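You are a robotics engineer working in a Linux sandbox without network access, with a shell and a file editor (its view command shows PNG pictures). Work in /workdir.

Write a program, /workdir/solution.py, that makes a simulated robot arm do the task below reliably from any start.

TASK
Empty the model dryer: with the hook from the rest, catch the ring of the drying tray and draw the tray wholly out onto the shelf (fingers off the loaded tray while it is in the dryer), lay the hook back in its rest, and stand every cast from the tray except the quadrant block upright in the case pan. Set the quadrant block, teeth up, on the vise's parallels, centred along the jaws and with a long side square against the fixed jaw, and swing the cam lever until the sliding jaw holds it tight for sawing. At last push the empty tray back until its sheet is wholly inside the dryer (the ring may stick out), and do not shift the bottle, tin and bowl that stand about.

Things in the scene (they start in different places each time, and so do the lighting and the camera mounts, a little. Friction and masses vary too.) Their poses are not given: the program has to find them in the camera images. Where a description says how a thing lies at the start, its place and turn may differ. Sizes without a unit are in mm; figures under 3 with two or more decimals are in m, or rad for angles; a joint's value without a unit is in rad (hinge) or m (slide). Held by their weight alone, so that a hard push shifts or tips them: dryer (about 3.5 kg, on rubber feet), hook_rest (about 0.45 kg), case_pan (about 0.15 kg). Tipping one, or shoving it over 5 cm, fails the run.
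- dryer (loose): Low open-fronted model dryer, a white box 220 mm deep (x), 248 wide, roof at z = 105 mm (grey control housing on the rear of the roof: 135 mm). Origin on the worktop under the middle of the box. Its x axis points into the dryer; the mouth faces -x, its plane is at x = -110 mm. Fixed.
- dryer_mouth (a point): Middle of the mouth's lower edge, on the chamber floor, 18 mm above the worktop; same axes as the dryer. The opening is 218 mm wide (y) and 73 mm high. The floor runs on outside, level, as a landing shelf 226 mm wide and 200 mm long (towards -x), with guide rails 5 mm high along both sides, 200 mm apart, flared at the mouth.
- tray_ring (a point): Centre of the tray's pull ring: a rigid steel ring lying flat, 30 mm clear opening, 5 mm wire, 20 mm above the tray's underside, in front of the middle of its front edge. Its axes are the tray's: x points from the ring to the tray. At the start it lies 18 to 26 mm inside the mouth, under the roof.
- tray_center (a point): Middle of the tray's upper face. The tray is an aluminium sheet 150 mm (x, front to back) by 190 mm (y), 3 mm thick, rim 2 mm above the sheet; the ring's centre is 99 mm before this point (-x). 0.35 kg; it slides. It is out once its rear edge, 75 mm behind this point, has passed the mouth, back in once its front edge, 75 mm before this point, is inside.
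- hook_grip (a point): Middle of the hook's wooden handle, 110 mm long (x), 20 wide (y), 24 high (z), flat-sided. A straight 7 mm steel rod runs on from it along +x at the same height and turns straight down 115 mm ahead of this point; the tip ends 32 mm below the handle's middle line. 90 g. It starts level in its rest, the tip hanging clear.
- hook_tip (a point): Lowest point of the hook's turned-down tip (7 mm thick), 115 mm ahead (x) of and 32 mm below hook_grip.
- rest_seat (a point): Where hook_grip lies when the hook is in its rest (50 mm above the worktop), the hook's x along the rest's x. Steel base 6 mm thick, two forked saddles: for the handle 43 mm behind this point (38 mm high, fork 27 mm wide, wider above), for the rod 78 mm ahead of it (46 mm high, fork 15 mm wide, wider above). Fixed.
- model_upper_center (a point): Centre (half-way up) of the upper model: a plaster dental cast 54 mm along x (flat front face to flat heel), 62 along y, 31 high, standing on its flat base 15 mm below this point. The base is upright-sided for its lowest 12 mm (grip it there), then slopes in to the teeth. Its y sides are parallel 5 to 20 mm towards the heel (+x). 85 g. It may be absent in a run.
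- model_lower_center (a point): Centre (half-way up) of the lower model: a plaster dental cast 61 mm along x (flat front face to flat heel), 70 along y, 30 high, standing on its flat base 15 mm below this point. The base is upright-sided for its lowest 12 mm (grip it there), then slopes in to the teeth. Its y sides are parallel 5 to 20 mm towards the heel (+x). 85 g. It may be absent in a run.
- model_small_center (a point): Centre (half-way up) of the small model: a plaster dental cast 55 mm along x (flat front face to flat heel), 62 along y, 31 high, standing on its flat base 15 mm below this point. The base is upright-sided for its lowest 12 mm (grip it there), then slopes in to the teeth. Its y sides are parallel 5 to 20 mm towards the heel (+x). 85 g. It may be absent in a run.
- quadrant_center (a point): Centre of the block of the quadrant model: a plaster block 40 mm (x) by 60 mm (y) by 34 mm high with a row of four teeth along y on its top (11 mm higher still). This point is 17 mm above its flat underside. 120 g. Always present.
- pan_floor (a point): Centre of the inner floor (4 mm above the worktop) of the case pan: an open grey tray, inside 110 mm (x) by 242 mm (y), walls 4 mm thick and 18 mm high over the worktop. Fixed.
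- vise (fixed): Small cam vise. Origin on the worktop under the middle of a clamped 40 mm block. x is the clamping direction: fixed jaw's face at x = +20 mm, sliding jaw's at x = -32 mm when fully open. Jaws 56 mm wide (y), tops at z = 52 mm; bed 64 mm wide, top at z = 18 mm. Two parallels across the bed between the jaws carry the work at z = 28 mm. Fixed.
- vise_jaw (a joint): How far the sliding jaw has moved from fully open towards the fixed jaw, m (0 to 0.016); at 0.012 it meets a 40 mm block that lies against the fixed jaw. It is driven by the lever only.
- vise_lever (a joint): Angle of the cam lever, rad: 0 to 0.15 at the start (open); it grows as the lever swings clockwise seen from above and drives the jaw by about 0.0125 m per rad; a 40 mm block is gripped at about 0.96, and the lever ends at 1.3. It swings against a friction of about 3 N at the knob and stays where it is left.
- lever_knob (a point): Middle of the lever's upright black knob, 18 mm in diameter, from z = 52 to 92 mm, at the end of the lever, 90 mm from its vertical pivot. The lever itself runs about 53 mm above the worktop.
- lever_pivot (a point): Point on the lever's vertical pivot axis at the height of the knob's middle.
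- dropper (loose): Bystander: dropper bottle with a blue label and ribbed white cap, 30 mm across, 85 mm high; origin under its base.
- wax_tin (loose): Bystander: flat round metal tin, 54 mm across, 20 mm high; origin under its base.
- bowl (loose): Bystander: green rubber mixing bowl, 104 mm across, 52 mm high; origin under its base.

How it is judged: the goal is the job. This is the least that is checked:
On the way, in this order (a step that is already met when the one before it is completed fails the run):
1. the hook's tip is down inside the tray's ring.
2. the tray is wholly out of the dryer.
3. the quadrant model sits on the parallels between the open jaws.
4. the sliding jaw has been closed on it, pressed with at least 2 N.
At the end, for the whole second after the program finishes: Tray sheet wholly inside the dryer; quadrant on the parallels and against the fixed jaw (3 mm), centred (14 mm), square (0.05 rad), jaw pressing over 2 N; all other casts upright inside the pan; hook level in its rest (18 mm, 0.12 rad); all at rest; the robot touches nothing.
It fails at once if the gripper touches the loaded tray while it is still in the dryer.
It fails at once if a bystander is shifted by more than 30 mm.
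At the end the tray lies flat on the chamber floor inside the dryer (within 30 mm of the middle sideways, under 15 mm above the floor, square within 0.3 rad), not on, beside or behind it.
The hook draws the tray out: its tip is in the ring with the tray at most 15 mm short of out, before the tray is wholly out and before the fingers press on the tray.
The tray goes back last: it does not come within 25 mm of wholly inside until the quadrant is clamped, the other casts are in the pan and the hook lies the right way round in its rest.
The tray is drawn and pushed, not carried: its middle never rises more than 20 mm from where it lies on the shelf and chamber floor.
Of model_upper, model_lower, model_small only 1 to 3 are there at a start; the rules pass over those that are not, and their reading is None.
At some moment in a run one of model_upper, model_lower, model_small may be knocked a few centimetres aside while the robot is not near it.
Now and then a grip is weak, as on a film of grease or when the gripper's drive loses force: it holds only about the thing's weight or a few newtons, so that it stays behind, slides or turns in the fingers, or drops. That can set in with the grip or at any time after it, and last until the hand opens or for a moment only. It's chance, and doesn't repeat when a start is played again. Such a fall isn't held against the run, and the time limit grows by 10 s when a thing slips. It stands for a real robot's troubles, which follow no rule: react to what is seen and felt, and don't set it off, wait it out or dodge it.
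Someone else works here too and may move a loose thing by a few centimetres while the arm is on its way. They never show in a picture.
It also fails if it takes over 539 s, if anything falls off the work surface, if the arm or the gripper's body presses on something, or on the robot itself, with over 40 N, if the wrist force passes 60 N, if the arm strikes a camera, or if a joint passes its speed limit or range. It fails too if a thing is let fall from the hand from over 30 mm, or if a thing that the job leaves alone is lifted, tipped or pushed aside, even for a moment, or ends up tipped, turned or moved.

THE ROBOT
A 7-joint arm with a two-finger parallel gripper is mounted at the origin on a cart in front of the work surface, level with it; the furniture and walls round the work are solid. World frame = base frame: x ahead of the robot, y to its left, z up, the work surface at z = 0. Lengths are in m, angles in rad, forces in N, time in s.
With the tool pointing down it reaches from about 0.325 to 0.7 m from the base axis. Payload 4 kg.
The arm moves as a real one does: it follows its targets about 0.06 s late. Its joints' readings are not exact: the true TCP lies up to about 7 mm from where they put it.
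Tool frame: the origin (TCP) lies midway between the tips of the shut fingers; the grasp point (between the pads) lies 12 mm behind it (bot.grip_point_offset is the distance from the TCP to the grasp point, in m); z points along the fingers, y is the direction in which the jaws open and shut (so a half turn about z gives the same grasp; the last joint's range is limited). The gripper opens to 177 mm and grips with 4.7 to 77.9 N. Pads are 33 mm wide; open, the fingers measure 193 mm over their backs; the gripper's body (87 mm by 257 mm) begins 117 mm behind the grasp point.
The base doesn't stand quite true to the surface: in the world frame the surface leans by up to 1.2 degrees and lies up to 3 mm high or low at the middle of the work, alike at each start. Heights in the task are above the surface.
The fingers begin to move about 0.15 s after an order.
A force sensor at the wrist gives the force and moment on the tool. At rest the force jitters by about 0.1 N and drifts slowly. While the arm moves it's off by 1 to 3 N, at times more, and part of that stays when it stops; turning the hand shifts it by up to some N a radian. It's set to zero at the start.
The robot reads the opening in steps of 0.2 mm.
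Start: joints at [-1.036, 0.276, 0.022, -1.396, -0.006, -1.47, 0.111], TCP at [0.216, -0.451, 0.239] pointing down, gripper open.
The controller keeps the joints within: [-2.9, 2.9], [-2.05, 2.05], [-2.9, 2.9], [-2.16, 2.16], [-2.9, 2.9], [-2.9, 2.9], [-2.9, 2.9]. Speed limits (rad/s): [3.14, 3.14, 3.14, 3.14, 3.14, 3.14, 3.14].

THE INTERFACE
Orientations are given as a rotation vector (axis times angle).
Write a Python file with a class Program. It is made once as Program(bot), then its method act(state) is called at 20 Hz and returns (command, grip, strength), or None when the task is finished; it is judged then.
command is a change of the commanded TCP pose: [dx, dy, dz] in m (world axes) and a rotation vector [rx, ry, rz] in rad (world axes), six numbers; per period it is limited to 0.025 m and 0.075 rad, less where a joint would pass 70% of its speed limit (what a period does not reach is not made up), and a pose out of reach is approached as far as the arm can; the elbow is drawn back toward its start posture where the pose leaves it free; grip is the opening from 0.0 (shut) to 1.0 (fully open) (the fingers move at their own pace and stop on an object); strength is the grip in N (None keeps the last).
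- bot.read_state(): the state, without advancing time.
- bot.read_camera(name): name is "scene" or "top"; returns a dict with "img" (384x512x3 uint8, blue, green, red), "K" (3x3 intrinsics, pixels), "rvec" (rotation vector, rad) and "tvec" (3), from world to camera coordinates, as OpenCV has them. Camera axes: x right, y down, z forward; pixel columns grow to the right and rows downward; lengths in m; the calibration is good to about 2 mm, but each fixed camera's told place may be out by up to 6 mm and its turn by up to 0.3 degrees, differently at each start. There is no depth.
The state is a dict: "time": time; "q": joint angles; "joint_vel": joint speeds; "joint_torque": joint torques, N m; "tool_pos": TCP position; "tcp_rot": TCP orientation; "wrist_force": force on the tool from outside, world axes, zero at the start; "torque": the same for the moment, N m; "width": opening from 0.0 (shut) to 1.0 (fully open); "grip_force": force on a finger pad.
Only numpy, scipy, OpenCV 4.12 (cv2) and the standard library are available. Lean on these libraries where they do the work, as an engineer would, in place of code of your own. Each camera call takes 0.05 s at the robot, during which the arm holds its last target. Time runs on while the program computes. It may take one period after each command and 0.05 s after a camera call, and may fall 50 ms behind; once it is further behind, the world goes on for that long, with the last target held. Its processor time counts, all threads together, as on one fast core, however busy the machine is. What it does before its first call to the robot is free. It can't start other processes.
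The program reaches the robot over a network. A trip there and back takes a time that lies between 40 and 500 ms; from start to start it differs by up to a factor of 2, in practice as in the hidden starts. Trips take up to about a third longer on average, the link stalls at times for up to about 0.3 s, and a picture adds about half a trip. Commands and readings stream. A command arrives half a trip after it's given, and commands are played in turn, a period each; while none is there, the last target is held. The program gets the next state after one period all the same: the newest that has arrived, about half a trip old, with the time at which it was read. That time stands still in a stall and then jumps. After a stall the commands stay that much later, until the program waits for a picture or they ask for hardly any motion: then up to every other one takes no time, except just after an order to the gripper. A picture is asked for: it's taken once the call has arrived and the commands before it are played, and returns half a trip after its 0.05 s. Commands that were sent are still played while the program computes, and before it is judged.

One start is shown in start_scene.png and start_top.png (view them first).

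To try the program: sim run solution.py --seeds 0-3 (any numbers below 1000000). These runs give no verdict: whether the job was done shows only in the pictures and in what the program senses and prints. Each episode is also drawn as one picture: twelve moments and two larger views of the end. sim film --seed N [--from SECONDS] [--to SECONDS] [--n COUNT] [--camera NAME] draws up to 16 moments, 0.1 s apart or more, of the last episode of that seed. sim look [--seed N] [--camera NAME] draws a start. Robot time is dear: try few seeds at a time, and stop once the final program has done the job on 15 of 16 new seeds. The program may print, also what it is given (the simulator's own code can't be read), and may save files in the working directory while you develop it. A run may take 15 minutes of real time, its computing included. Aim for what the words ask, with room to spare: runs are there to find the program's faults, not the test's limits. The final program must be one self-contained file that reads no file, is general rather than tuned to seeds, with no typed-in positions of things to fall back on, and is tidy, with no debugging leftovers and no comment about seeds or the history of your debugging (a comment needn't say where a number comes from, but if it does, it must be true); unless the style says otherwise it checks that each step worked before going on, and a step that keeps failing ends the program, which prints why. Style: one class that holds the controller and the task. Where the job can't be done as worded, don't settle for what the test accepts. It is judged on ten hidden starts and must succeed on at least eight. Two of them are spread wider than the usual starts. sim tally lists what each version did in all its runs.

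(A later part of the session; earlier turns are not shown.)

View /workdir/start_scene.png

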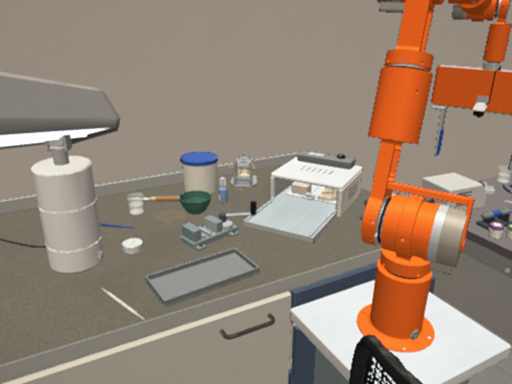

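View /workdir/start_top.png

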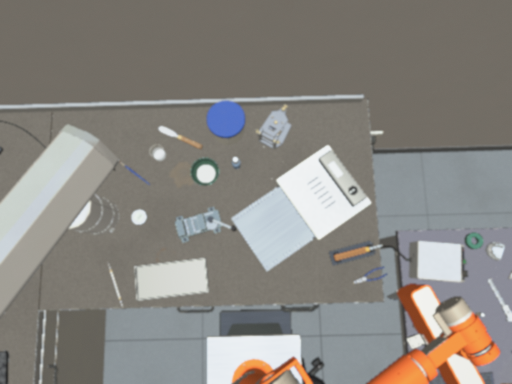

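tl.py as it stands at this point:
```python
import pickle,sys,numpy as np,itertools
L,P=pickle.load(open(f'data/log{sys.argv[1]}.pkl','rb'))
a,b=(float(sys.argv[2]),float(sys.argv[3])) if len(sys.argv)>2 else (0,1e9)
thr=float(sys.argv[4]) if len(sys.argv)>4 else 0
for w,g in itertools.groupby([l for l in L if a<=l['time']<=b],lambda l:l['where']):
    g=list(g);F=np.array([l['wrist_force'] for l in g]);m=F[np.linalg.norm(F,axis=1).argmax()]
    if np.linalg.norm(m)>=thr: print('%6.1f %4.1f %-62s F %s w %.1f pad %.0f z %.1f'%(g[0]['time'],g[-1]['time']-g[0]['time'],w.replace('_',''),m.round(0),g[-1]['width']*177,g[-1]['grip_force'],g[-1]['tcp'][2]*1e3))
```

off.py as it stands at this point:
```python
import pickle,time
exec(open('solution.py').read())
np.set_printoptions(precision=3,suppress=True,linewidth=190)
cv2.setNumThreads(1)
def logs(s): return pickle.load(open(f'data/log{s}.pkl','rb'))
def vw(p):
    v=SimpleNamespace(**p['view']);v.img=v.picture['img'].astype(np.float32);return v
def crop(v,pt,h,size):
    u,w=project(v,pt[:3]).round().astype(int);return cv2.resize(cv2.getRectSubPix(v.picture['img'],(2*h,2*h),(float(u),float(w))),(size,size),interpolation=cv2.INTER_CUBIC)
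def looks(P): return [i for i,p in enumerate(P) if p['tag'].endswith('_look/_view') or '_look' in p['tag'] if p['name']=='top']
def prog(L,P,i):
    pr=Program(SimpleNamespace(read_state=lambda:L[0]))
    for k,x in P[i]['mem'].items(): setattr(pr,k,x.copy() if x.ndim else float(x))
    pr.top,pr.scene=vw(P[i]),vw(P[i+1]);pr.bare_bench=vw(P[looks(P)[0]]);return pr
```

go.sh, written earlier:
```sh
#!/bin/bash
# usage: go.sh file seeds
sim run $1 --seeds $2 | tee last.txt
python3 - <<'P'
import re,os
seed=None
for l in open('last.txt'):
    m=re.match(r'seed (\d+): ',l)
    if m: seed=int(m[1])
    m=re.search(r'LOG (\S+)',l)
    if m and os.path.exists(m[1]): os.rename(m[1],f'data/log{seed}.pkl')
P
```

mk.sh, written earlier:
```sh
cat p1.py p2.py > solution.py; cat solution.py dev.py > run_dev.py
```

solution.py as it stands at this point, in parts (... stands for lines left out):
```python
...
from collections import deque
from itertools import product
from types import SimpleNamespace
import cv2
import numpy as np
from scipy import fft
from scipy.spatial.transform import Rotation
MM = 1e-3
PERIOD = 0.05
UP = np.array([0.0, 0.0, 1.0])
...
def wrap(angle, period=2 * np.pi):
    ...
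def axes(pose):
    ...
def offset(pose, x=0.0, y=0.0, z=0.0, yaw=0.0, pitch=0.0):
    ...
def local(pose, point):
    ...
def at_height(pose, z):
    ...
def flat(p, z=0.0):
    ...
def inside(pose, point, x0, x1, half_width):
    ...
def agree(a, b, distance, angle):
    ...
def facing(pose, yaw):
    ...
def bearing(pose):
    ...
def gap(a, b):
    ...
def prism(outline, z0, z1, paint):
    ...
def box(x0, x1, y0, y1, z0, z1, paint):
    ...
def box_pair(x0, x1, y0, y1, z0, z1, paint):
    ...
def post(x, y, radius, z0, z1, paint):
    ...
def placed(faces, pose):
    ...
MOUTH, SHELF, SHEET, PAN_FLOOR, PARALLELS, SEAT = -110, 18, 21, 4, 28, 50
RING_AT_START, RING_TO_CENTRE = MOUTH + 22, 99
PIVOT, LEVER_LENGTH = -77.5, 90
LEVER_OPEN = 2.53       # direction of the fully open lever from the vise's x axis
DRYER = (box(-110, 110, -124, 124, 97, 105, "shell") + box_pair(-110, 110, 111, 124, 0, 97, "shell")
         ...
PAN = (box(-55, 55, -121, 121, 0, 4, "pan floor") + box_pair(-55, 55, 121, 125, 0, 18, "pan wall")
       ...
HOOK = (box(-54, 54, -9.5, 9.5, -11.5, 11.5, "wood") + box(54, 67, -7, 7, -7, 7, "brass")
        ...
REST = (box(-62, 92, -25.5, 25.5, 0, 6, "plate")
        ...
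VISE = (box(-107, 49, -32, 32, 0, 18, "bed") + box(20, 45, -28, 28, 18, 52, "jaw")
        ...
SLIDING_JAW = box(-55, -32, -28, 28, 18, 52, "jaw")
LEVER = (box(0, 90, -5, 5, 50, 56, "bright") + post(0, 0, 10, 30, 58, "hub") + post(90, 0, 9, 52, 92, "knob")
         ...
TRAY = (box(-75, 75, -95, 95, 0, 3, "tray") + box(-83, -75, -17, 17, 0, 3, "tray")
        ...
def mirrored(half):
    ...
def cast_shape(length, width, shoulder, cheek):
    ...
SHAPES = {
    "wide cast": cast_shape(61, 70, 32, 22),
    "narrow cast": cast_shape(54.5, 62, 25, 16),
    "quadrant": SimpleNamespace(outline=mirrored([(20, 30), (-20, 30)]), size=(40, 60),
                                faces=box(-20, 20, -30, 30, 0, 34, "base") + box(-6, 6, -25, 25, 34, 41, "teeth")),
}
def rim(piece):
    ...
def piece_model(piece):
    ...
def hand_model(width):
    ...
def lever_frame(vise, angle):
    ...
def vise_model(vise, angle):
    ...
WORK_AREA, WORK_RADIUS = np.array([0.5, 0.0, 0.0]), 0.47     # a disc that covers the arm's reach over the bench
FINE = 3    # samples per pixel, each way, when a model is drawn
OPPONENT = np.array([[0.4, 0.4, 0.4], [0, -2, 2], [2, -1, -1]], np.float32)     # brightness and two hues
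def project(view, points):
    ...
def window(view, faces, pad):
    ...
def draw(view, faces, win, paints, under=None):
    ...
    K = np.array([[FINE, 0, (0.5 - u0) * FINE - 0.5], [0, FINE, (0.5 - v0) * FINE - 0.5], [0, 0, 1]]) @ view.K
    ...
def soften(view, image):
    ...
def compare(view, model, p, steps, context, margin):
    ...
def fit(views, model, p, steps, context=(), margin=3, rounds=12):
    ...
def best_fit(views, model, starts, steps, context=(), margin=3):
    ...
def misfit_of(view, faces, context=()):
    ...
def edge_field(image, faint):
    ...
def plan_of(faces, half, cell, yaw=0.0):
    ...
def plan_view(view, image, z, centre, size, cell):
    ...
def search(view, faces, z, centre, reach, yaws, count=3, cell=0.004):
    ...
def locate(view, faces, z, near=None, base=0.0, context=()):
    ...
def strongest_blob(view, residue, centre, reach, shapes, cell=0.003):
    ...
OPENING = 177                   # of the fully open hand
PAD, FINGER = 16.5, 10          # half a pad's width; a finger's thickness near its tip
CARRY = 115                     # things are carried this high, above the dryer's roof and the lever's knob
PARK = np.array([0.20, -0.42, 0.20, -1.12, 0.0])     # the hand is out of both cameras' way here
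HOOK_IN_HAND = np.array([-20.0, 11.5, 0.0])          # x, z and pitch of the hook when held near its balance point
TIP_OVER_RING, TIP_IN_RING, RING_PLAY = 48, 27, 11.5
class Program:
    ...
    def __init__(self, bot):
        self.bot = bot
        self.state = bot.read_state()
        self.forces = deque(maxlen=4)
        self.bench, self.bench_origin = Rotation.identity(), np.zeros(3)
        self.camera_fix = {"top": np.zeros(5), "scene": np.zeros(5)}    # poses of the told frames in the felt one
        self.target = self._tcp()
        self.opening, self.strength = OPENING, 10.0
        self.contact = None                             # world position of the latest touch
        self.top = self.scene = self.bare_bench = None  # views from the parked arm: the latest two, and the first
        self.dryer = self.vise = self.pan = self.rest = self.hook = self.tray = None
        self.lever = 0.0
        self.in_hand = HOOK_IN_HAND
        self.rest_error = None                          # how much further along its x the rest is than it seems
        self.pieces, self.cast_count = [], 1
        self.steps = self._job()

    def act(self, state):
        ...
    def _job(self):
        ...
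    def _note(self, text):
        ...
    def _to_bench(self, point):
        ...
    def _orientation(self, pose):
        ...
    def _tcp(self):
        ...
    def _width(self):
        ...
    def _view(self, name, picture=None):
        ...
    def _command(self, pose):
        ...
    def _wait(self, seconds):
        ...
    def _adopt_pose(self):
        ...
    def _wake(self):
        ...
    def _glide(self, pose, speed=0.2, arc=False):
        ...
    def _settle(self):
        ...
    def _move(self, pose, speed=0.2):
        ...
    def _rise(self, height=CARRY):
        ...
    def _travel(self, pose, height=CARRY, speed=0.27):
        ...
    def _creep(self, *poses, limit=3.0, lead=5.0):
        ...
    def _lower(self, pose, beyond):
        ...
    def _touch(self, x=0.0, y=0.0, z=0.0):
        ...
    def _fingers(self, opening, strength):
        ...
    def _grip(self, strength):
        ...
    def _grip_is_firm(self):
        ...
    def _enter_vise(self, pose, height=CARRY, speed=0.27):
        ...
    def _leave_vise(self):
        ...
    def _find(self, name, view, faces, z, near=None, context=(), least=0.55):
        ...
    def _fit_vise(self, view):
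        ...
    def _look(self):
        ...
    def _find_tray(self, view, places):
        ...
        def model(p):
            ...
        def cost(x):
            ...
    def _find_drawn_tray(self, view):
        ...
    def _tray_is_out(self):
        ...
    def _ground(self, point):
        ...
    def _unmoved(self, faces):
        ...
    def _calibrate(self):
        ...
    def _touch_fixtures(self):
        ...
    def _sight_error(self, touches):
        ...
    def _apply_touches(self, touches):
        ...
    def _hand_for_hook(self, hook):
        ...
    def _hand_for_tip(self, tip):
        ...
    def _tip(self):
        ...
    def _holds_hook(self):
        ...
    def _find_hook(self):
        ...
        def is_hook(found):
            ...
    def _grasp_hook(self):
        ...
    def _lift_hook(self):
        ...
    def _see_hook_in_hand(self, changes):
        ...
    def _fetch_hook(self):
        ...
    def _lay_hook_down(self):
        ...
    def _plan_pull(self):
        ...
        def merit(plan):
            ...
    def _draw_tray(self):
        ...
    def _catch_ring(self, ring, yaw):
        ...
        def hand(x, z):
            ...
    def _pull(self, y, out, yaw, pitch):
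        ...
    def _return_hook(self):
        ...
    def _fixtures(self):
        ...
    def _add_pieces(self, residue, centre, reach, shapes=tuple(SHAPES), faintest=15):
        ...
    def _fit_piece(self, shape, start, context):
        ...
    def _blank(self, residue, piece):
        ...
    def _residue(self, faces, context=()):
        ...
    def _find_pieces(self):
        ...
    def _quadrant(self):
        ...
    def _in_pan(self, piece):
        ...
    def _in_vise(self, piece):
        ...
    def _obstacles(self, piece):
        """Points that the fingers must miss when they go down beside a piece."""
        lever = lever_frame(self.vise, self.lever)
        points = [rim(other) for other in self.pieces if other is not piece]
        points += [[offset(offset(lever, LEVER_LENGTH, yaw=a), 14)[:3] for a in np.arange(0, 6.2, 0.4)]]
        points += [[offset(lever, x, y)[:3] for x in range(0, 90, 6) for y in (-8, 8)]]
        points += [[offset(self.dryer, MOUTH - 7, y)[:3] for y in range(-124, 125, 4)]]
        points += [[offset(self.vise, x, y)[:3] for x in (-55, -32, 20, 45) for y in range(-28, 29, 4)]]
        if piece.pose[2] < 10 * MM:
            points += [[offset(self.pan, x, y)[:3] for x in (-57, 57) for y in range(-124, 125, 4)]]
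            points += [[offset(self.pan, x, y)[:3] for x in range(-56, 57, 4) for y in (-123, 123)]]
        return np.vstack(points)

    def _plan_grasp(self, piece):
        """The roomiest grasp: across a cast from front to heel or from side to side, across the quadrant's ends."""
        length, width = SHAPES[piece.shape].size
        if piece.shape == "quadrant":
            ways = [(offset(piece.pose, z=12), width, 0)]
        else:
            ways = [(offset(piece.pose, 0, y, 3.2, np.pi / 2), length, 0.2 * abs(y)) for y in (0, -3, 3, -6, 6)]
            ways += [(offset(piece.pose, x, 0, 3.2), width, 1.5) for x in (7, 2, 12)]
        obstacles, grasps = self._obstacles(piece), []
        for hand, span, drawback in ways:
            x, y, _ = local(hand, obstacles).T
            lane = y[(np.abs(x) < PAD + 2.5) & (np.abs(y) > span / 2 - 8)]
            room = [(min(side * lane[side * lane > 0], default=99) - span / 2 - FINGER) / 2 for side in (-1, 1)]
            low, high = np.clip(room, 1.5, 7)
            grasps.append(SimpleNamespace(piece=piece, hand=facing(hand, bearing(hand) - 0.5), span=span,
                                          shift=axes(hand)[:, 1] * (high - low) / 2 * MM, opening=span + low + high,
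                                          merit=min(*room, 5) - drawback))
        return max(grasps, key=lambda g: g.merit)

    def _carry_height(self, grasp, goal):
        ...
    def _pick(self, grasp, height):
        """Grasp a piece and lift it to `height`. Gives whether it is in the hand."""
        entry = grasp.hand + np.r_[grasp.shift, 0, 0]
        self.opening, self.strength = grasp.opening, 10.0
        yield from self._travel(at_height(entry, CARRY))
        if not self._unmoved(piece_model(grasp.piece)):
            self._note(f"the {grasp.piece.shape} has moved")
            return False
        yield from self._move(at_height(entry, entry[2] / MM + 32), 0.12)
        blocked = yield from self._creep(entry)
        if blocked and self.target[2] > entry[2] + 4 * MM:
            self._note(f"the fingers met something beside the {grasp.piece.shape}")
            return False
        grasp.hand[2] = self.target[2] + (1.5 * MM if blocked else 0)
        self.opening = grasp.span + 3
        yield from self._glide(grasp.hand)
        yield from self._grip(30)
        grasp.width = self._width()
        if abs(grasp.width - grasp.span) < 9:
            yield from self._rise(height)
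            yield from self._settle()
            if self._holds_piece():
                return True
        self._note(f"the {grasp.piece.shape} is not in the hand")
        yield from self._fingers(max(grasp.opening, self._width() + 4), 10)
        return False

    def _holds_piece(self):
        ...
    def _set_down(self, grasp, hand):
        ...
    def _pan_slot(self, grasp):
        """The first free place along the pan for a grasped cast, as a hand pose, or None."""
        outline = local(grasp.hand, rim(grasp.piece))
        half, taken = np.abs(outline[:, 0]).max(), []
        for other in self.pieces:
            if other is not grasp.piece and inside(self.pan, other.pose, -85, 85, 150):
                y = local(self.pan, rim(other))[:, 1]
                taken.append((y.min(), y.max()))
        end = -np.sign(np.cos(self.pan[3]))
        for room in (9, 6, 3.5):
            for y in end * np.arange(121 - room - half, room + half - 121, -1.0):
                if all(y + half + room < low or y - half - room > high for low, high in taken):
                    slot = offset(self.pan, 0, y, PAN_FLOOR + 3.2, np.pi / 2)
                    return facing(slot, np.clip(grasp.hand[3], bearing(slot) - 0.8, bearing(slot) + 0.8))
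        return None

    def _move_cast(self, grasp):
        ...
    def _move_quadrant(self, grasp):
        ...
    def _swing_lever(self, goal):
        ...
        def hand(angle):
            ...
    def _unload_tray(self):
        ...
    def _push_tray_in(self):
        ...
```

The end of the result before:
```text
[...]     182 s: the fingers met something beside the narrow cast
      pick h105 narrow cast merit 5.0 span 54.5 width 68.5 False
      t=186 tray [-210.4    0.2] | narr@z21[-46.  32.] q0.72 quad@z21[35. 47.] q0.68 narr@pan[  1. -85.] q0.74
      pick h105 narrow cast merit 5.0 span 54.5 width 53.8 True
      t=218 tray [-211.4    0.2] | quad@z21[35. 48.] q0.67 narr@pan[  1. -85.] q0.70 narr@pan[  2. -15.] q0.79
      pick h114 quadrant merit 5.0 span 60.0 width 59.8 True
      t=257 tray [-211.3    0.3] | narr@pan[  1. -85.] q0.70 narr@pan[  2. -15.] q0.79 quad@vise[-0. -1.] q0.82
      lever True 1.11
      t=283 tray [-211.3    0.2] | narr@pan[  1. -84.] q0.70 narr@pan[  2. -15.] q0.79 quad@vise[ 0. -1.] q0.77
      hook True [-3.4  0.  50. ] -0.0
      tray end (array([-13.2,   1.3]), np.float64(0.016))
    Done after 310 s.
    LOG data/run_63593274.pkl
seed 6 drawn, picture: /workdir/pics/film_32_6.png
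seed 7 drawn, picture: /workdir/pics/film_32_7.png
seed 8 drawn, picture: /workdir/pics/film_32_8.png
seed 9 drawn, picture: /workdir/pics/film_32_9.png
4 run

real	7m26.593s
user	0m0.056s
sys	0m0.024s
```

```bash
cd /workdir; python3 tl.py 9 160 200 | grep -e creep -e fingers -e rise; python3 - <<'E'
from off import *
L,P=logs(9);ims=[]
for t in(154,170,186):
    i=min(looks(P),key=lambda i:abs(P[i]['time']-t));pr=prog(L,P,i);pr._find_pieces()
    p=[p for p in pr.pieces if p.shape!='quadrant' and not pr._in_pan(p)][0];g=pr._plan_grasp(p)
    print(local(pr.tray,p.pose),p.pose[3]-pr.tray[3],local(pr.tray,g.hand),g.shift,g.opening,local(pr.tray,offset(lever_frame(pr.vise,pr.lever),90)))
    col=[]
    for v in(pr.top,pr.scene):
        im=crop(v,p.pose,25,600);c=project(v,p.pose[:3]).round()
        f=lambda Q:((project(v,Q)-c+25)*12).astype(np.int32)
        cv2.polylines(im,[f(rim(p)+[0,0,.012])],True,(0,0,255))
        for sg in(1,-1): cv2.polylines(im,[f(np.array([offset(g.hand,x,sg*y,9)[:3] for x,y in((-16.5,34),(16.5,34),(16.5,44),(-16.5,44))]))],True,(255,0,0))
        col.append(im)
    ims.append(np.vstack(col))
cv2.imwrite('pics/a.png',np.hstack(ims))
for l in L:
    if 165<l['time']<166.6: print(round(l['time'],2),l['tcp'][2].round(4),l['wrist_force'].round(1),(l['torque']@axes(l['tcp'])).round(2),round(l['grip_force'],1))
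E
```

View /workdir/pics/a.png

```text
 163.2  3.2 unloadtray/movecast/pick/pick/creep                            F [0. 0. 2.] w 68.5 pad 2 z 40.7
 166.4  0.6 unloadtray/look/travel/rise/glide                              F [-2.  1. 23.] w 68.5 pad 12 z 39.4
 179.1  2.6 unloadtray/movecast/pick/pick/creep                            F [-0.  0.  3.] w 68.5 pad 2 z 40.7
 181.8  0.5 unloadtray/look/travel/rise/glide                              F [-2.  2. 21.] w 68.5 pad 11 z 39.6
 194.4  4.5 unloadtray/movecast/pick/pick/creep                            F [ 1. -1. -0.] w 68.5 pad 0 z 25.1
 199.2  0.7 unloadtray/movecast/pick/pick/grip/fingers                     F [ 1. -1. -0.] w 54.2 pad 8 z 23.8
[-46.312  31.875   3.   ] 1.151460162430722 [-46.312  31.875   6.2  ] [-0. -0.  0.] 68.5 [-44.515 106.291 -18.   ]
[-46.281  32.296   3.   ] 1.1489265933430017 [-46.281  32.296   6.2  ] [-0. -0.  0.] 68.5 [-44.453 106.4   -18.   ]
[-45.677  32.283   3.   ] 1.2226009132151927 [-45.677  32.283   6.2  ] [-0. -0.  0.] 68.5 [-44.158 106.65  -18.   ]
165.01 0.0489 [-0.2 -0.3 -1.1] [ 0.03  0.   -0.  ] 0.0
165.13 0.0484 [-0.1 -0.2 -0.8] [0.03 0.   0.01] 0.0
165.17 0.0481 [ 0.6  0.  -0.5] [0.03 0.01 0.  ] 0.0
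165.22 0.0477 [ 0.2 -0.3 -0.4] [ 0.02  0.01 -0.01] 0.0
165.27 0.0473 [ 0.2  0.2 -0.4] [ 0.03 -0.    0.  ] 0.0
165.33 0.0468 [ 0.1  0.5 -0.6] [0.02 0.01 0.  ] 0.0
165.38 0.0463 [ 0.1  0.5 -1.5] [ 0.03 -0.    0.  ] 0.0
165.43 0.046 [ 0.2  0.2 -1.3] [ 0.01 -0.    0.  ] 0.0
165.47 0.0458 [-0.1  0.  -1. ] [0.02 0.   0.  ] 0.0
165.53 0.0456 [ 0.1 -0.1 -1.1] [0.03 0.   0.  ] 0.0
165.59 0.0453 [-0.4  0.1 -0.9] [0.03 0.   0.  ] 0.0
165.64 0.0449 [-0.3 -0.2 -1.2] [0.03 0.   0.01] 0.0
165.67 0.0448 [-0.3 -0.3 -1.1] [0.03 0.   0.01] 0.0
165.68 0.0447 [-0.1  0.1 -1.2] [0.02 0.01 0.01] 0.0
165.73 0.0445 [-0.3 -0.  -0.8] [ 0.02 -0.    0.  ] 0.0
165.78 0.0442 [-0.  -0.3 -1. ] [ 0.03  0.01 -0.01] 0.0
165.89 0.0435 [ 0.1 -0.1 -1. ] [ 0.03 -0.    0.01] 0.0
165.94 0.0431 [ 0.1  0.2 -1.3] [ 0.02  0.   -0.  ] 0.0
165.99 0.0427 [ 0.1  0.1 -1.2] [ 0.02 -0.01  0.01] 0.0
166.04 0.0423 [ 0.1 -0.  -1.2] [ 0.03 -0.01  0.01] 0.0
166.08 0.042 [ 0.5 -0.1 -1.2] [ 0.02  0.   -0.  ] 0.0
166.13 0.0416 [-0.3  0.2 -1. ] [ 0.03 -0.   -0.  ] 0.0
166.18 0.0412 [-0.1  0.  -1.2] [ 0.03 -0.01  0.01] 0.0
166.24 0.0409 [-0.1  0.1  0.1] [-0.03  0.05  0.  ] 0.8
166.29 0.0408 [-0.1  0.6  0.8] [-0.03  0.07  0.  ] 1.1
166.34 0.0407 [0.3 0.4 1.9] [-0.05  0.1  -0.  ] 1.7
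166.39 0.0406 [0.5 0.5 3.8] [-0.06  0.13 -0.01] 2.5
166.44 0.0406 [0.5 0.4 4.6] [-0.07  0.16 -0.02] 2.8
166.47 0.0405 [0.6 0.4 4.9] [-0.08  0.16 -0.02] 3.0
166.53 0.0405 [0.2 0.4 6.3] [-0.15  0.22 -0.02] 3.6
166.57 0.0404 [0.2 0.7 8. ] [-0.25  0.27 -0.02] 4.4
```

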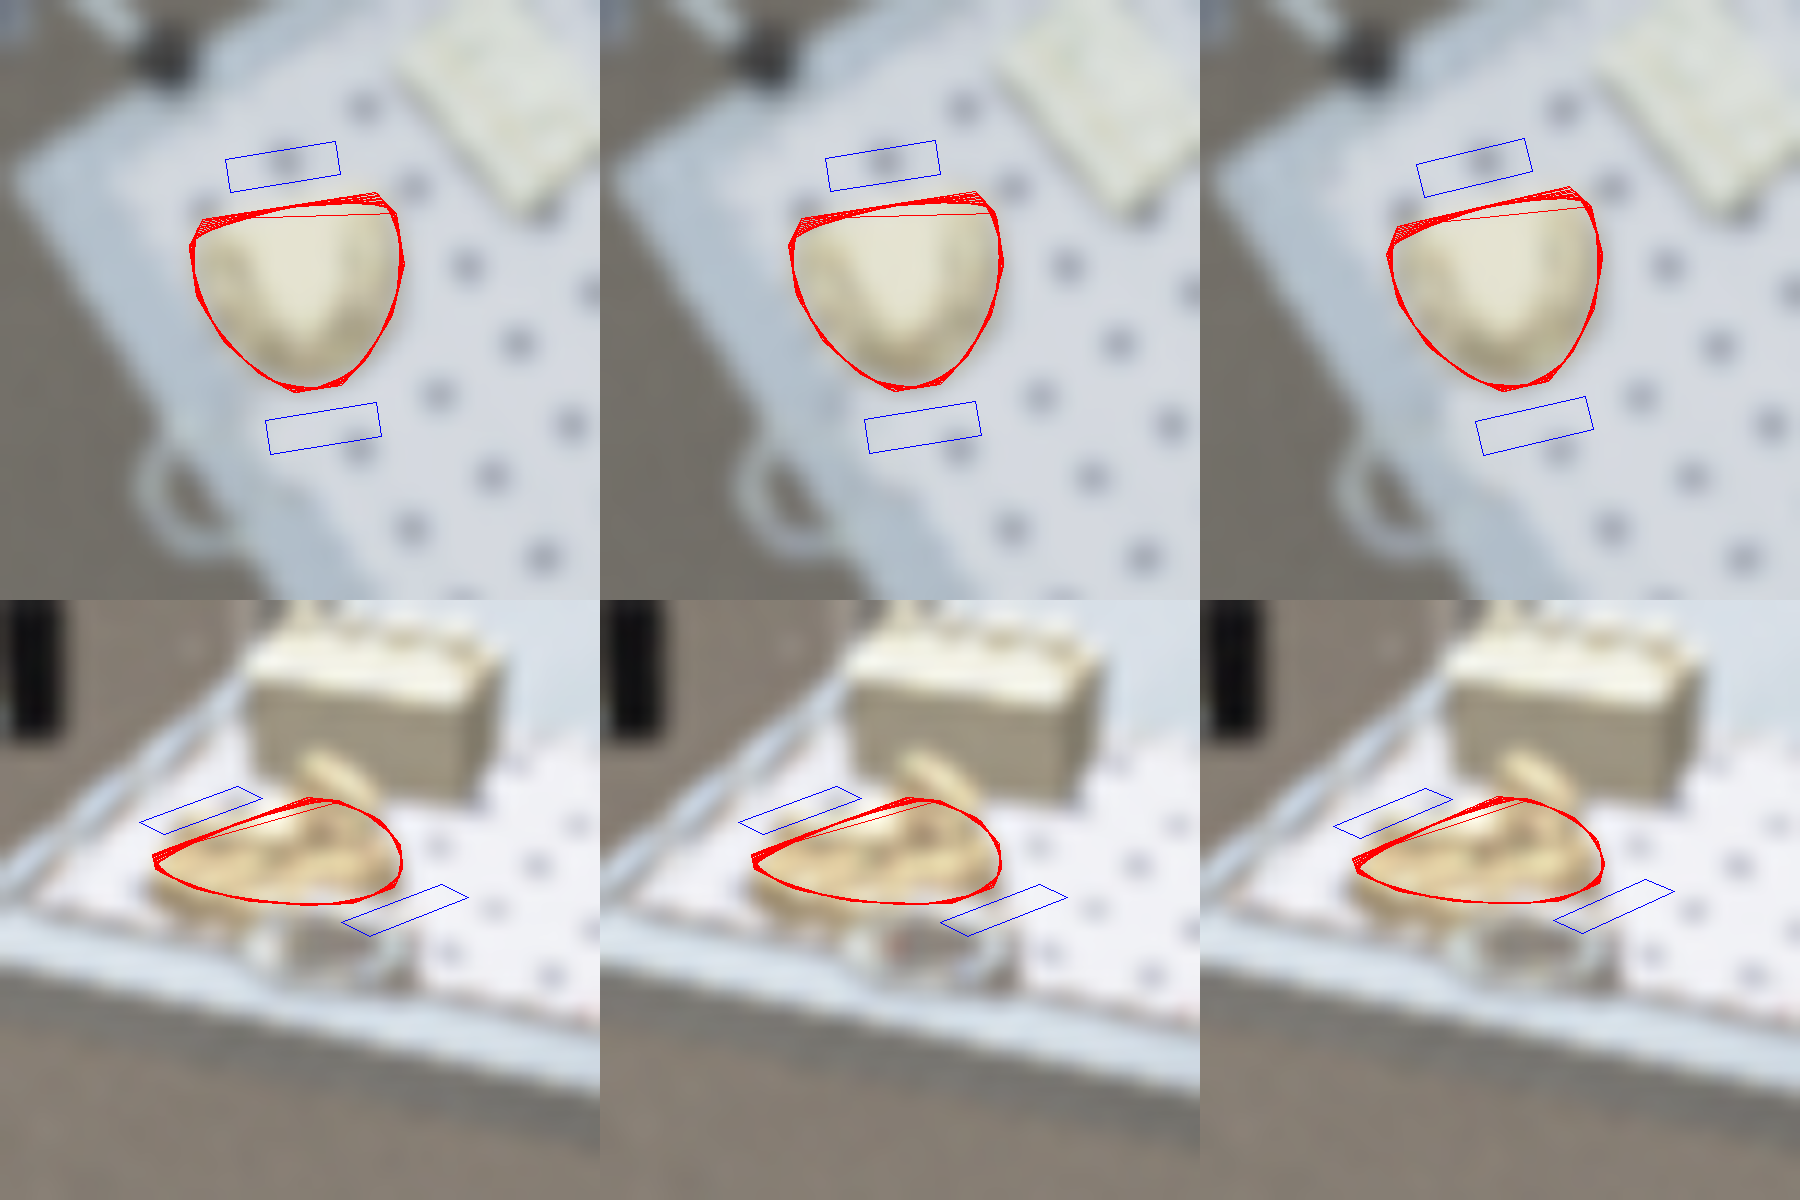

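```bash
cd /workdir; python3 - <<'E'
s=open('p2.py').read()
def rep(a,b):
    global s
    assert s.count(a)>=1,a
    s=s.replace(a,b)
rep('''        points += [[offset(self.dryer, MOUTH - 7''','''        points += [[offset(self.tray, x, y)[:3] for x in range(-119, -72, 9) for y in range(-20, 21, 4)]]     # the ring
        points += [[offset(self.dryer, MOUTH - 7''')
rep('''            grasps.append(SimpleNamespace(piece=piece, hand=facing(hand, bearing(hand) - 0.5), span=span,
''','''            hand = facing(hand, bearing(hand) - 0.5)
            drawback += 2 * sum(agree(hand, tried, 2.5, 0.15) for tried in self.blocked_grasps)
            grasps.append(SimpleNamespace(piece=piece, hand=hand, span=span,
''')
rep('''            hand = facing(hand, bearing(hand) - 0.5)
            drawback''','''            shift = axes(hand)[:, 1] * (high - low) / 2 * MM
            hand = facing(hand, bearing(hand) - 0.5)
            drawback''')
rep('''hand=hand, span=span,
                                          shift=axes(hand)[:, 1] * (high - low) / 2 * MM, opening=span + low + high,
''','''hand=hand, span=span, shift=shift, opening=span + low + high,
''')
rep('''beside the {grasp.piece.shape}")
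''','''beside the {grasp.piece.shape}")
            self.blocked_grasps.append(grasp.hand)
''')
rep("self.pieces, self.cast_count = [], 1","self.pieces, self.cast_count, self.blocked_grasps = [], 1, []")
rep('''        outline = local(grasp.hand, rim(grasp.piece))
        half, taken = np.abs(outline[:, 0]).max(), []
''','''        half, taken = max(np.abs(local(grasp.hand, rim(grasp.piece))[:, 0]).max(), 34), []
''')
rep("for room in (9, 6, 3.5):","for room in (8, 5, 2.5):")
open('p2.py','w').write(s)
E
sh mk.sh; cat > inj.py <<'E'

_Dev = Program
PLANS = {'63044970': [('_pull', lambda s: local(s.dryer, s._tip())[0] < -105, 21.5), ('_move_cast/_travel/_glide', lambda s: s._tcp()[1] > 0.07, 80)],
         '64344375': [('_pull', lambda s: local(s.dryer, s._tip())[0] < -270, 21.5), ('_move_quadrant/_enter_vise', lambda s: s._tcp()[1] > 0.02, 80)],
         '63333317': [('_grasp_hook/_lift_hook/_travel/_glide', lambda s: s._tcp()[1] > -0.12, 30), ('_move_cast/_travel/_settle', lambda s: True, 80)],
         '62613764': [('_pull', lambda s: local(s.dryer, s._tip())[0] < -170, None), ('_return_hook/_travel/_glide', lambda s: s._tcp()[1] < -0.15, 30)]}
class Program(_Dev):
    plan, active = None, None
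    def _grip_is_firm(s): return super()._grip_is_firm() and s.active != 'fake'
    def act(s, st):
        r = super().act(st)
        if r is None or s._name is None: return r
        if s.plan is None: s.plan = list(PLANS[s._name[9:17]])
        if s.active is not None and s.opening > 0: s.active = None
        if s.plan and s.active is None and s.opening == 0 and s.plan[0][0] in s._where() and s.plan[0][1](s):
            w = s.plan.pop(0); s.active = w[2] or 'fake'; s.t0 = st['time']; print('\n  INJECT %.1f' % st['time'], w[0], w[2])
        if s.active not in (None, 'fake') and st['time'] < s.t0 + (0.9 if s.active > 25 else 2.5): r = (r[0], s.active / 177, r[2])
        return r
E
cat run_dev.py inj.py > run_inj.py; time ./go.sh run_inj.py 10-13
```

```text
seed 10: stopped at 539.01 s: out of time (539.01 s, 35.42 s of it while the program computed)
  peaks (forces smoothed over 0.04 s; joint_speed as a share of its limit): {'wrist_N': 24.02, 'joint_speed': 0.41}; upsets: ['model_lower knocked at 17.9 s']
  printed:
      fix [ 0.0038 -0.0015  0.      0.007   0.    ] bench [ 0.0182 -0.0036  0.    ] vise resid [-0.2 -0.5  0. ]
      hook True [ 0.7  0.  50. ] -0.0
      inhand [-17.21   9.39  -0.02]
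      t=69 plan (28, 0.2, 0)
      inhand [-17.17  11.09  -0.01]
      INJECT 82.8 _pull 21.5
      WEAK at 83.4 _draw_tray/_pull/_creep 12.8
      inhand [-9.03 -6.34  0.05]85 s: the hook slips; laying it down to grip it afresh
      hook False [-170.2  123.6   36.5] 0.45
      hook False [-170.2  123.6   36.5] 0.45
      inhand [-20.3   11.32  -0.02]
      t=115 plan (28, 0.2, 0)
      inhand [-18.91  11.38  -0.  ]  inhand [-22.72  13.18   0.  ]  inhand [-21.05  12.39  -0.01]  inhand [-22.59  12.43  -0.02]  inhand [-22.02  12.81   0.01]  inhand [-19.    11.28  -0.02]  hook True [-2.8  0.  50. ] 0.0
      t=159 tray [-211.6    0.1] | narr@z21[-39.  49.] q0.79 wide@z21[36. 63.] q0.73 quad@z21[ 36. -45.] q0.78 narr@z21[-40. -43.] q0.81
      pick h105 narrow cast merit 5.0 span 54.5 width 53.6 True
    
      INJECT 175.8 _move_cast/_travel/_glide 80
      WEAK at 176.3 _unload_tray/_move_cast/_travel/_settle 5.3
    192 s: the case pan has moved by 11 mm
      t=192 tray [-211.7    0.1] | wide@z21[36. 63.] q0.73 quad@z21[ 37. -45.] q0.78 narr@z21[-40. -43.] q0.81 narr@z4[-172.   20.] q0.79
      pick h105 wide cast merit 5.0 span 61.0 width 59.7 True
      t=223 tray [-211.8    1.2] | quad@z21[ 37. -45.] q0.75 narr@z21[-40. -43.] q0.79 narr@z4[-172.   20.] q0.79 wide@pan[-1. 35.] q0.79
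      pick h105 narrow cast merit 5.0 span 54.5 width 54.5 True
      t=255 tray [-211.8    1.2] | quad@z21[ 37. -45.] q0.75 narr@z4[-172.   19.] q0.79 wide@pan[-1. 34.] q0.79 narr@pan[ -5. -46.] q0.71
      pick h114 quadrant merit 5.0 span 60.0 width 59.8 True
      t=291 tray [-211.8    1.2] | narr@z4[-172.   19.] q0.79 wide@pan[-1. 34.] q0.79 narr@pan[ -5. -46.] q0.72 quad@vise[-1. -2.] q0.76
    291 s: no room in the pan; packing it anew
      pick h115 wide cast merit 5.0 span 61.0 width 59.8 True
      t=321 tray [-211.8    1.2] | narr@z4[-172.   20.] q0.78 wide@pan[-1. 35.] q0.78 narr@pan[ -5. -46.] q0.71 quad@vise[-1. -2.] q0.76
    321 s: no room in the pan; packing it anew
      pick h115 wide cast merit 5.0 span 61.0 width 59.8 True
      t=351 tray [-211.8    1.2] | narr@z4[-172.   20.] q0.78 wide@pan[-1. 35.] q0.77 narr@pan[ -5. -45.] q0.71 quad@vise[-1. -2.] q0.76
    351 s: no room in the pan; packing it anew
      pick h115 wide cast merit 5.0 span 61.0 width 59.8 True
      t=381 tray [-211.8    1.2] | narr@z4[-172.   20.] q0.78 wide@pan[-1. 35.] q0.77 narr@pan[ -5. -46.] q0.71 quad@vise[-1. -2.] q0.76
    381 s: no room in the pan; packing it anew
      pick h115 wide cast merit 5.0 span 61.0 width 59.8 True
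      t=412 tray [-211.8    1.2] | narr@z4[-171.   19.] q0.79 wide@pan[-1. 35.] q0.77 narr@pan[ -5. -45.] q0.70 quad@vise[-1. -2.] q0.76
    412 s: no room in the pan; packing it anew
      pick h115 wide cast merit 5.0 span 61.0 width 59.8 True
      t=443 tray [-211.8    1.2] | narr@z4[-172.   20.] q0.78 wide@pan[-1. 35.] q0.76 narr@pan[ -5. -46.] q0.71 quad@vise[-1. -2.] q0.76
    443 s: no room in the pan; packing it anew
      pick h115 wide cast merit 5.0 span 61.0 width 59.8 True
      t=473 tray [-211.8    1.2] | narr@z4[-172.   19.] q0.78 wide@pan[-1. 35.] q0.76 narr@pan[ -5. -46.] q0.71 quad@vise[-1. -2.] q0.76
    473 s: no room in the pan; packing it anew
      pick h115 wide cast merit 5.0 span 61.0 width 59.8 True
      t=502 tray [-211.7    1.1] | narr@z4[-172.   19.] q0.79 wide@pan[-1. 33.] q0.79 narr@pan[ -5. -46.] q0.71 quad@vise[-1. -2.] q0.76
    502 s: no room in the pan; packing it anew
      pick h115 wide cast merit 5.0 span 61.0 width 59.8 True
      t=533 tray [-211.7    1.1] | narr@z4[-172.   20.] q0.78 wide@pan[-1. 34.] q0.79 narr@pan[ -5. -45.] q0.71 quad@vise[-1. -2.] q0.76
    533 s: no room in the pan; packing it anew
seed 11: stopped at 549.00 s: out of time (549.0 s, 31.03 s of it while the program computed)
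  peaks (forces smoothed over 0.04 s; joint_speed as a share of its limit): {'wrist_N': 21.15, 'joint_speed': 0.39}; upsets: ['model_lower knocked at 32.2 s']
  printed:
      fix [0.0112 0.0029 0.     0.0043 0.    ] bench [ 0.0171 -0.0044  0.    ] vise resid [-0.8  0.1  0. ]
      hook True [-1.   0.6 50. ] -0.0
      WEAK at 66.6 _draw_tray/_fetch_hook/_grasp_hook/_lift_hook/_travel/_rise/_glide 19.0
      inhand [-19.16   6.77  -0.01]69 s: the hook has shifted in the fingers
    
      t=69 plan (28, 0, 0)
      inhand [-17.87   7.53   0.01]  inhand [-18.89   8.36   0.  ]  inhand [-18.85   7.79   0.  ]  inhand [-20.48   7.67  -0.  ]
      INJECT 91.3 _pull 21.5
      WEAK at 91.8 _draw_tray/_pull/_creep 12.0
      inhand [-18.25   2.68   0.12]94 s: the hook slips; laying it down to grip it afresh
      hook False [-219.5  147.7   24.3] 0.19
      hook False [-219.5  147.7   24.3] 0.19
      inhand [-25.21  11.33  -0.02]
      t=119 plan (28, 0, 0)
      inhand [-24.49  11.69   0.  ]  inhand [-24.89  13.03   0.  ]  inhand [-23.12  11.97  -0.02]136 s: the tray is not out; trying again
    
      t=136 plan (28, 0, 0)
      inhand [-24.09  12.37   0.01]  inhand [-24.41  13.12  -0.  ]  inhand [-22.74  11.94  -0.02]  hook True [-2.4  1.  50. ] -0.01
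      t=166 tray [-250.3   -0.6] | wide@z21[ 5. 44.] q0.81 quad@z21[-34. -47.] q0.38
      pick h79 wide cast merit 5.0 span 61.0 width 59.8 True
      t=195 tray [-250.2   -0.5] | quad@z21[-34. -47.] q0.38 wide@pan[ 0. 80.] q0.81
      pick h114 quadrant merit 5.0 span 60.0 width 60.4 True
    
      INJECT 210.5 _move_quadrant/_enter_vise 80
      WEAK at 211.2 _unload_tray/_move_quadrant/_enter_vise/_glide 8.0
    213 s: the quadrant has dropped
      t=218 tray [-250.2   -0.5] | wide@pan[ 0. 80.] q0.80 quad@vise[ 1. -4.] q0.84
      lever False 1.246
      t=242 tray [-250.2   -0.5] | wide@pan[ 0. 80.] q0.81 quad@vise[ 2. -4.] q0.80
    242 s: the quadrant is not clamped; opening the vise
      lever False 0.054
      t=267 tray [-250.2   -0.5] | wide@pan[ 0. 80.] q0.80 quad@vise[ 2. -4.] q0.85
      lever False 1.245
      t=291 tray [-250.2   -0.5] | wide@pan[ 0. 80.] q0.80 quad@vise[ 2. -4.] q0.80
    291 s: the quadrant is not clamped; opening the vise
      lever False 0.054
      t=315 tray [-250.2   -0.5] | wide@pan[ 0. 80.] q0.80 quad@vise[ 2. -4.] q0.85
      lever False 1.247
      t=339 tray [-250.2   -0.5] | wide@pan[ 0. 80.] q0.80 quad@vise[ 2. -4.] q0.80
    339 s: the quadrant is not clamped; opening the vise
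      lever False 0.052
      t=363 tray [-250.2   -0.5] | wide@pan[ 0. 80.] q0.80 quad@vise[ 2. -4.] q0.84
      lever False 1.248
      t=387 tray [-250.2   -0.5] | wide@pan[ 0. 80.] q0.80 quad@vise[ 2. -4.] q0.78
    387 s: the quadrant is not clamped; opening the vise
      lever False 0.058
      t=410 tray [-250.2   -0.5] | wide@pan[ 0. 80.] q0.80 quad@vise[ 2. -4.] q0.84
      lever False 1.246
      t=435 tray [-250.2   -0.5] | wide@pan[ 0. 80.] q0.80 quad@vise[ 2. -4.] q0.79
    435 s: the quadrant is not clamped; opening the vise
      lever False 0.059
      t=458 tray [-250.2   -0.5] | wide@pan[ 0. 80.] q0.80 quad@vise[ 2. -4.] q0.84
      lever False 1.249
      t=482 tray [-250.2   -0.5] | wide@pan[ 0. 80.] q0.80 quad@vise[ 2. -4.] q0.79
    482 s: the quadrant is not clamped; opening the vise
      lever False 0.058
      t=506 tray [-250.2   -0.5] | wide@pan[ 0. 80.] q0.80 quad@vise[ 2. -4.] q0.84
      lever False 1.247
      t=531 tray [-250.2   -0.5] | wide@pan[ 0. 80.] q0.80 quad@vise[ 2. -4.] q0.79
    531 s: the quadrant is not clamped; opening the vise
seed 12: ran (347.96 s, 19.73 s of it while the program computed)
  peaks (forces smoothed over 0.04 s; joint_speed as a share of its limit): {'wrist_N': 22.4, 'joint_speed': 0.43}; upsets: ['model_upper knocked at 16.7 s']
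  printed:
      fix [ 0.0033 -0.0037  0.      0.0077  0.    ] bench [ 0.0186 -0.0031  0.    ] vise resid [-0.5 -0.3  0. ]
      hook True [ 0.6 -0.3 50. ] 0.0
      WEAK at 74.0 _draw_tray/_fetch_hook/_grasp_hook/_lift_hook/_travel/_glide 25.3
    
      INJECT 75.4 _grasp_hook/_lift_hook/_travel/_glide 30
      WEAK at 76.2 _draw_tray/_fetch_hook/_grasp_hook/_lift_hook/_travel/_settle/_wait 0.0
    77 s: the hook is not in the hand; looking for it
      hook False [-142.   184.1   36.5] -0.58
    94 s: the grip is weak; gripping afresh
    97 s: the grip is weak; gripping afresh
      inhand [-20.36  10.8   -0.01]
      t=104 plan (28, 0, 0)
      inhand [-18.   11.9  -0. ]  inhand [-19.9   11.83  -0.  ]  inhand [-19.6   11.4   -0.01]  inhand [-20.36  11.38  -0.01]  inhand [-21.36  10.96  -0.01]  inhand [-20.02  11.03  -0.01]  hook True [-5.9 -0.  50. ] 0.01
      t=153 tray [-213.6   -0.8] | narr@z21[35. 48.] q0.70 wide@z21[-27.  63.] q0.73 quad@z21[-36. -43.] q0.60
      pick h79 narrow cast merit 5.0 span 54.5 width 59.7 True
    
      INJECT 172.3 _move_cast/_travel/_settle 80
      WEAK at 173.1 _unload_tray/_move_cast/_travel/_settle 0.0
    186 s: the case pan has moved by 12 mm
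      t=186 tray [-213.6   -0.9] | wide@z21[-27.  63.] q0.78 quad@z21[-36. -43.] q0.60 narr@pan[-28.  92.] q0.63
      pick h105 wide cast merit 5.0 span 61.0 width 53.4 True
      t=221 tray [-213.6   -0.8] | quad@z21[-36. -43.] q0.59 narr@pan[-28.  92.] q0.63 narr@pan[-1. 21.] q0.82
      pick h114 quadrant merit 5.0 span 60.0 width 60.0 True
      t=261 tray [-213.6   -0.7] | narr@pan[-28.  92.] q0.63 narr@pan[-1. 20.] q0.84 quad@vise[-2. -2.] q0.76
      lever True 1.125
      t=288 tray [-213.6   -0.7] | narr@pan[-28.  92.] q0.64 narr@pan[-1. 21.] q0.83 quad@vise[-1. -1.] q0.69
      hook True [-5.8 -0.  50. ] 0.01
      tray end (array([-211.6,    0.2]), np.float64(-0.012))
    303 s: the tray is not in yet
      tray end (array([-211.6,    0.2]), np.float64(-0.012))
    317 s: the tray is not in yet
      tray end (array([-211.6,    0.2]), np.float64(-0.012))
    330 s: the tray is not in yet
      tray end (array([-211.6,    0.2]), np.float64(-0.012))
    344 s: the tray is not in yet
    Stopped after 344 s: the tray does not go back in.
    LOG data/run_63333317.pkl
seed 13: ran (304.77 s, 19.68 s of it while the program computed)
  peaks (forces smoothed over 0.04 s; joint_speed as a share of its limit): {'wrist_N': 25.43, 'joint_speed': 0.36}; upsets: ['case_pan was moved 32 mm at 38.6 s', 'model_upper knocked at 53.3 s']
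  printed:
      fix [-0.0059 -0.0021  0.      0.0068  0.    ] bench [ 0.0179 -0.0044  0.    ] vise resid [ 0.4 -0.9  0. ]
      hook True [ 0.2  0.1 50. ] -0.0
    73 s: the grip is weak; gripping afresh
      inhand [-18.08  11.    -0.01]
      t=79 plan (28, 0, 0)
      inhand [-15.14  11.3    0.02]  inhand [-14.18  11.77   0.  ]
      INJECT 97.9 _pull None
      inhand [-17.59  11.61  -0.01]100 s: the hook slips; laying it down to grip it afresh
      hook False [-277.7  145.6   24.3] 0.23
      hook False [-277.7  145.6   24.3] 0.23
      inhand [-20.61  12.72  -0.07]124 s: the hook has shifted in the fingers
    
      t=124 plan (28, 0, 0)
      inhand [-19.45  12.53  -0.07]  inhand [-19.84  13.48  -0.07]  inhand [-21.15  13.14  -0.07]  inhand [-22.03  13.17  -0.05]  inhand [-20.32  12.13  -0.07]149 s: the tray is not out; trying again
    
      t=149 plan (28, 0, 0)
      inhand [-20.79  12.08  -0.03]  inhand [-21.3   13.47  -0.03]  inhand [-21.54  13.32  -0.07]  inhand [-23.27  13.31  -0.05]  inhand [-20.15  11.99  -0.07]175 s: the tray is not out; trying again
    
      t=175 plan (28, 0, 0)
      inhand [-22.47  12.89  -0.03]  inhand [-21.17  13.21  -0.04]  inhand [-20.62  14.36  -0.09]  inhand [-23.35  13.32  -0.05]  inhand [-20.02  12.06  -0.07]201 s: the tray is not out; trying again
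    
      t=201 plan (28, 0, 0)
      inhand [-23.43  12.94  -0.05]  inhand [-21.95  13.96  -0.05]  inhand [-20.57  14.38  -0.09]  inhand [-22.9   13.36  -0.05]  inhand [-19.93  12.09  -0.07]227 s: the tray is not out; trying again
    
      t=227 plan (28, 0, 0)
      inhand [-22.12  12.98  -0.05]  inhand [-20.37  13.63  -0.06]  inhand [-20.45  14.35  -0.1 ]  inhand [-22.86  13.3   -0.05]  inhand [-19.95  12.    -0.07]253 s: the tray is not out; trying again
    
      t=253 plan (28, 0, 0)
      inhand [-20.68  12.67  -0.05]  inhand [-20.89  14.32  -0.09]  inhand [-23.35  13.42  -0.05]  inhand [-19.86  12.04  -0.07]276 s: the tray is not out; trying again
    
      t=276 plan (28, 0, 0)
      inhand [-20.04  13.49  -0.05]  inhand [-21.36  14.14  -0.05]  inhand [-21.25  14.65  -0.1 ]  inhand [-22.44  13.4   -0.05]  inhand [-20.24  12.05  -0.07]302 s: the tray is not out; trying again
    Stopped after 302 s: the tray cannot be drawn out.
    LOG data/run_62613764.pkl
seed 10 drawn, picture: /workdir/pics/film_36_10.png
seed 11 drawn, picture: /workdir/pics/film_36_11.png
seed 12 drawn, picture: /workdir/pics/film_36_12.png
seed 13 drawn, picture: /workdir/pics/film_36_13.png
4 run

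real	14m14.056s
user	0m0.044s
sys	0m0.033s
```

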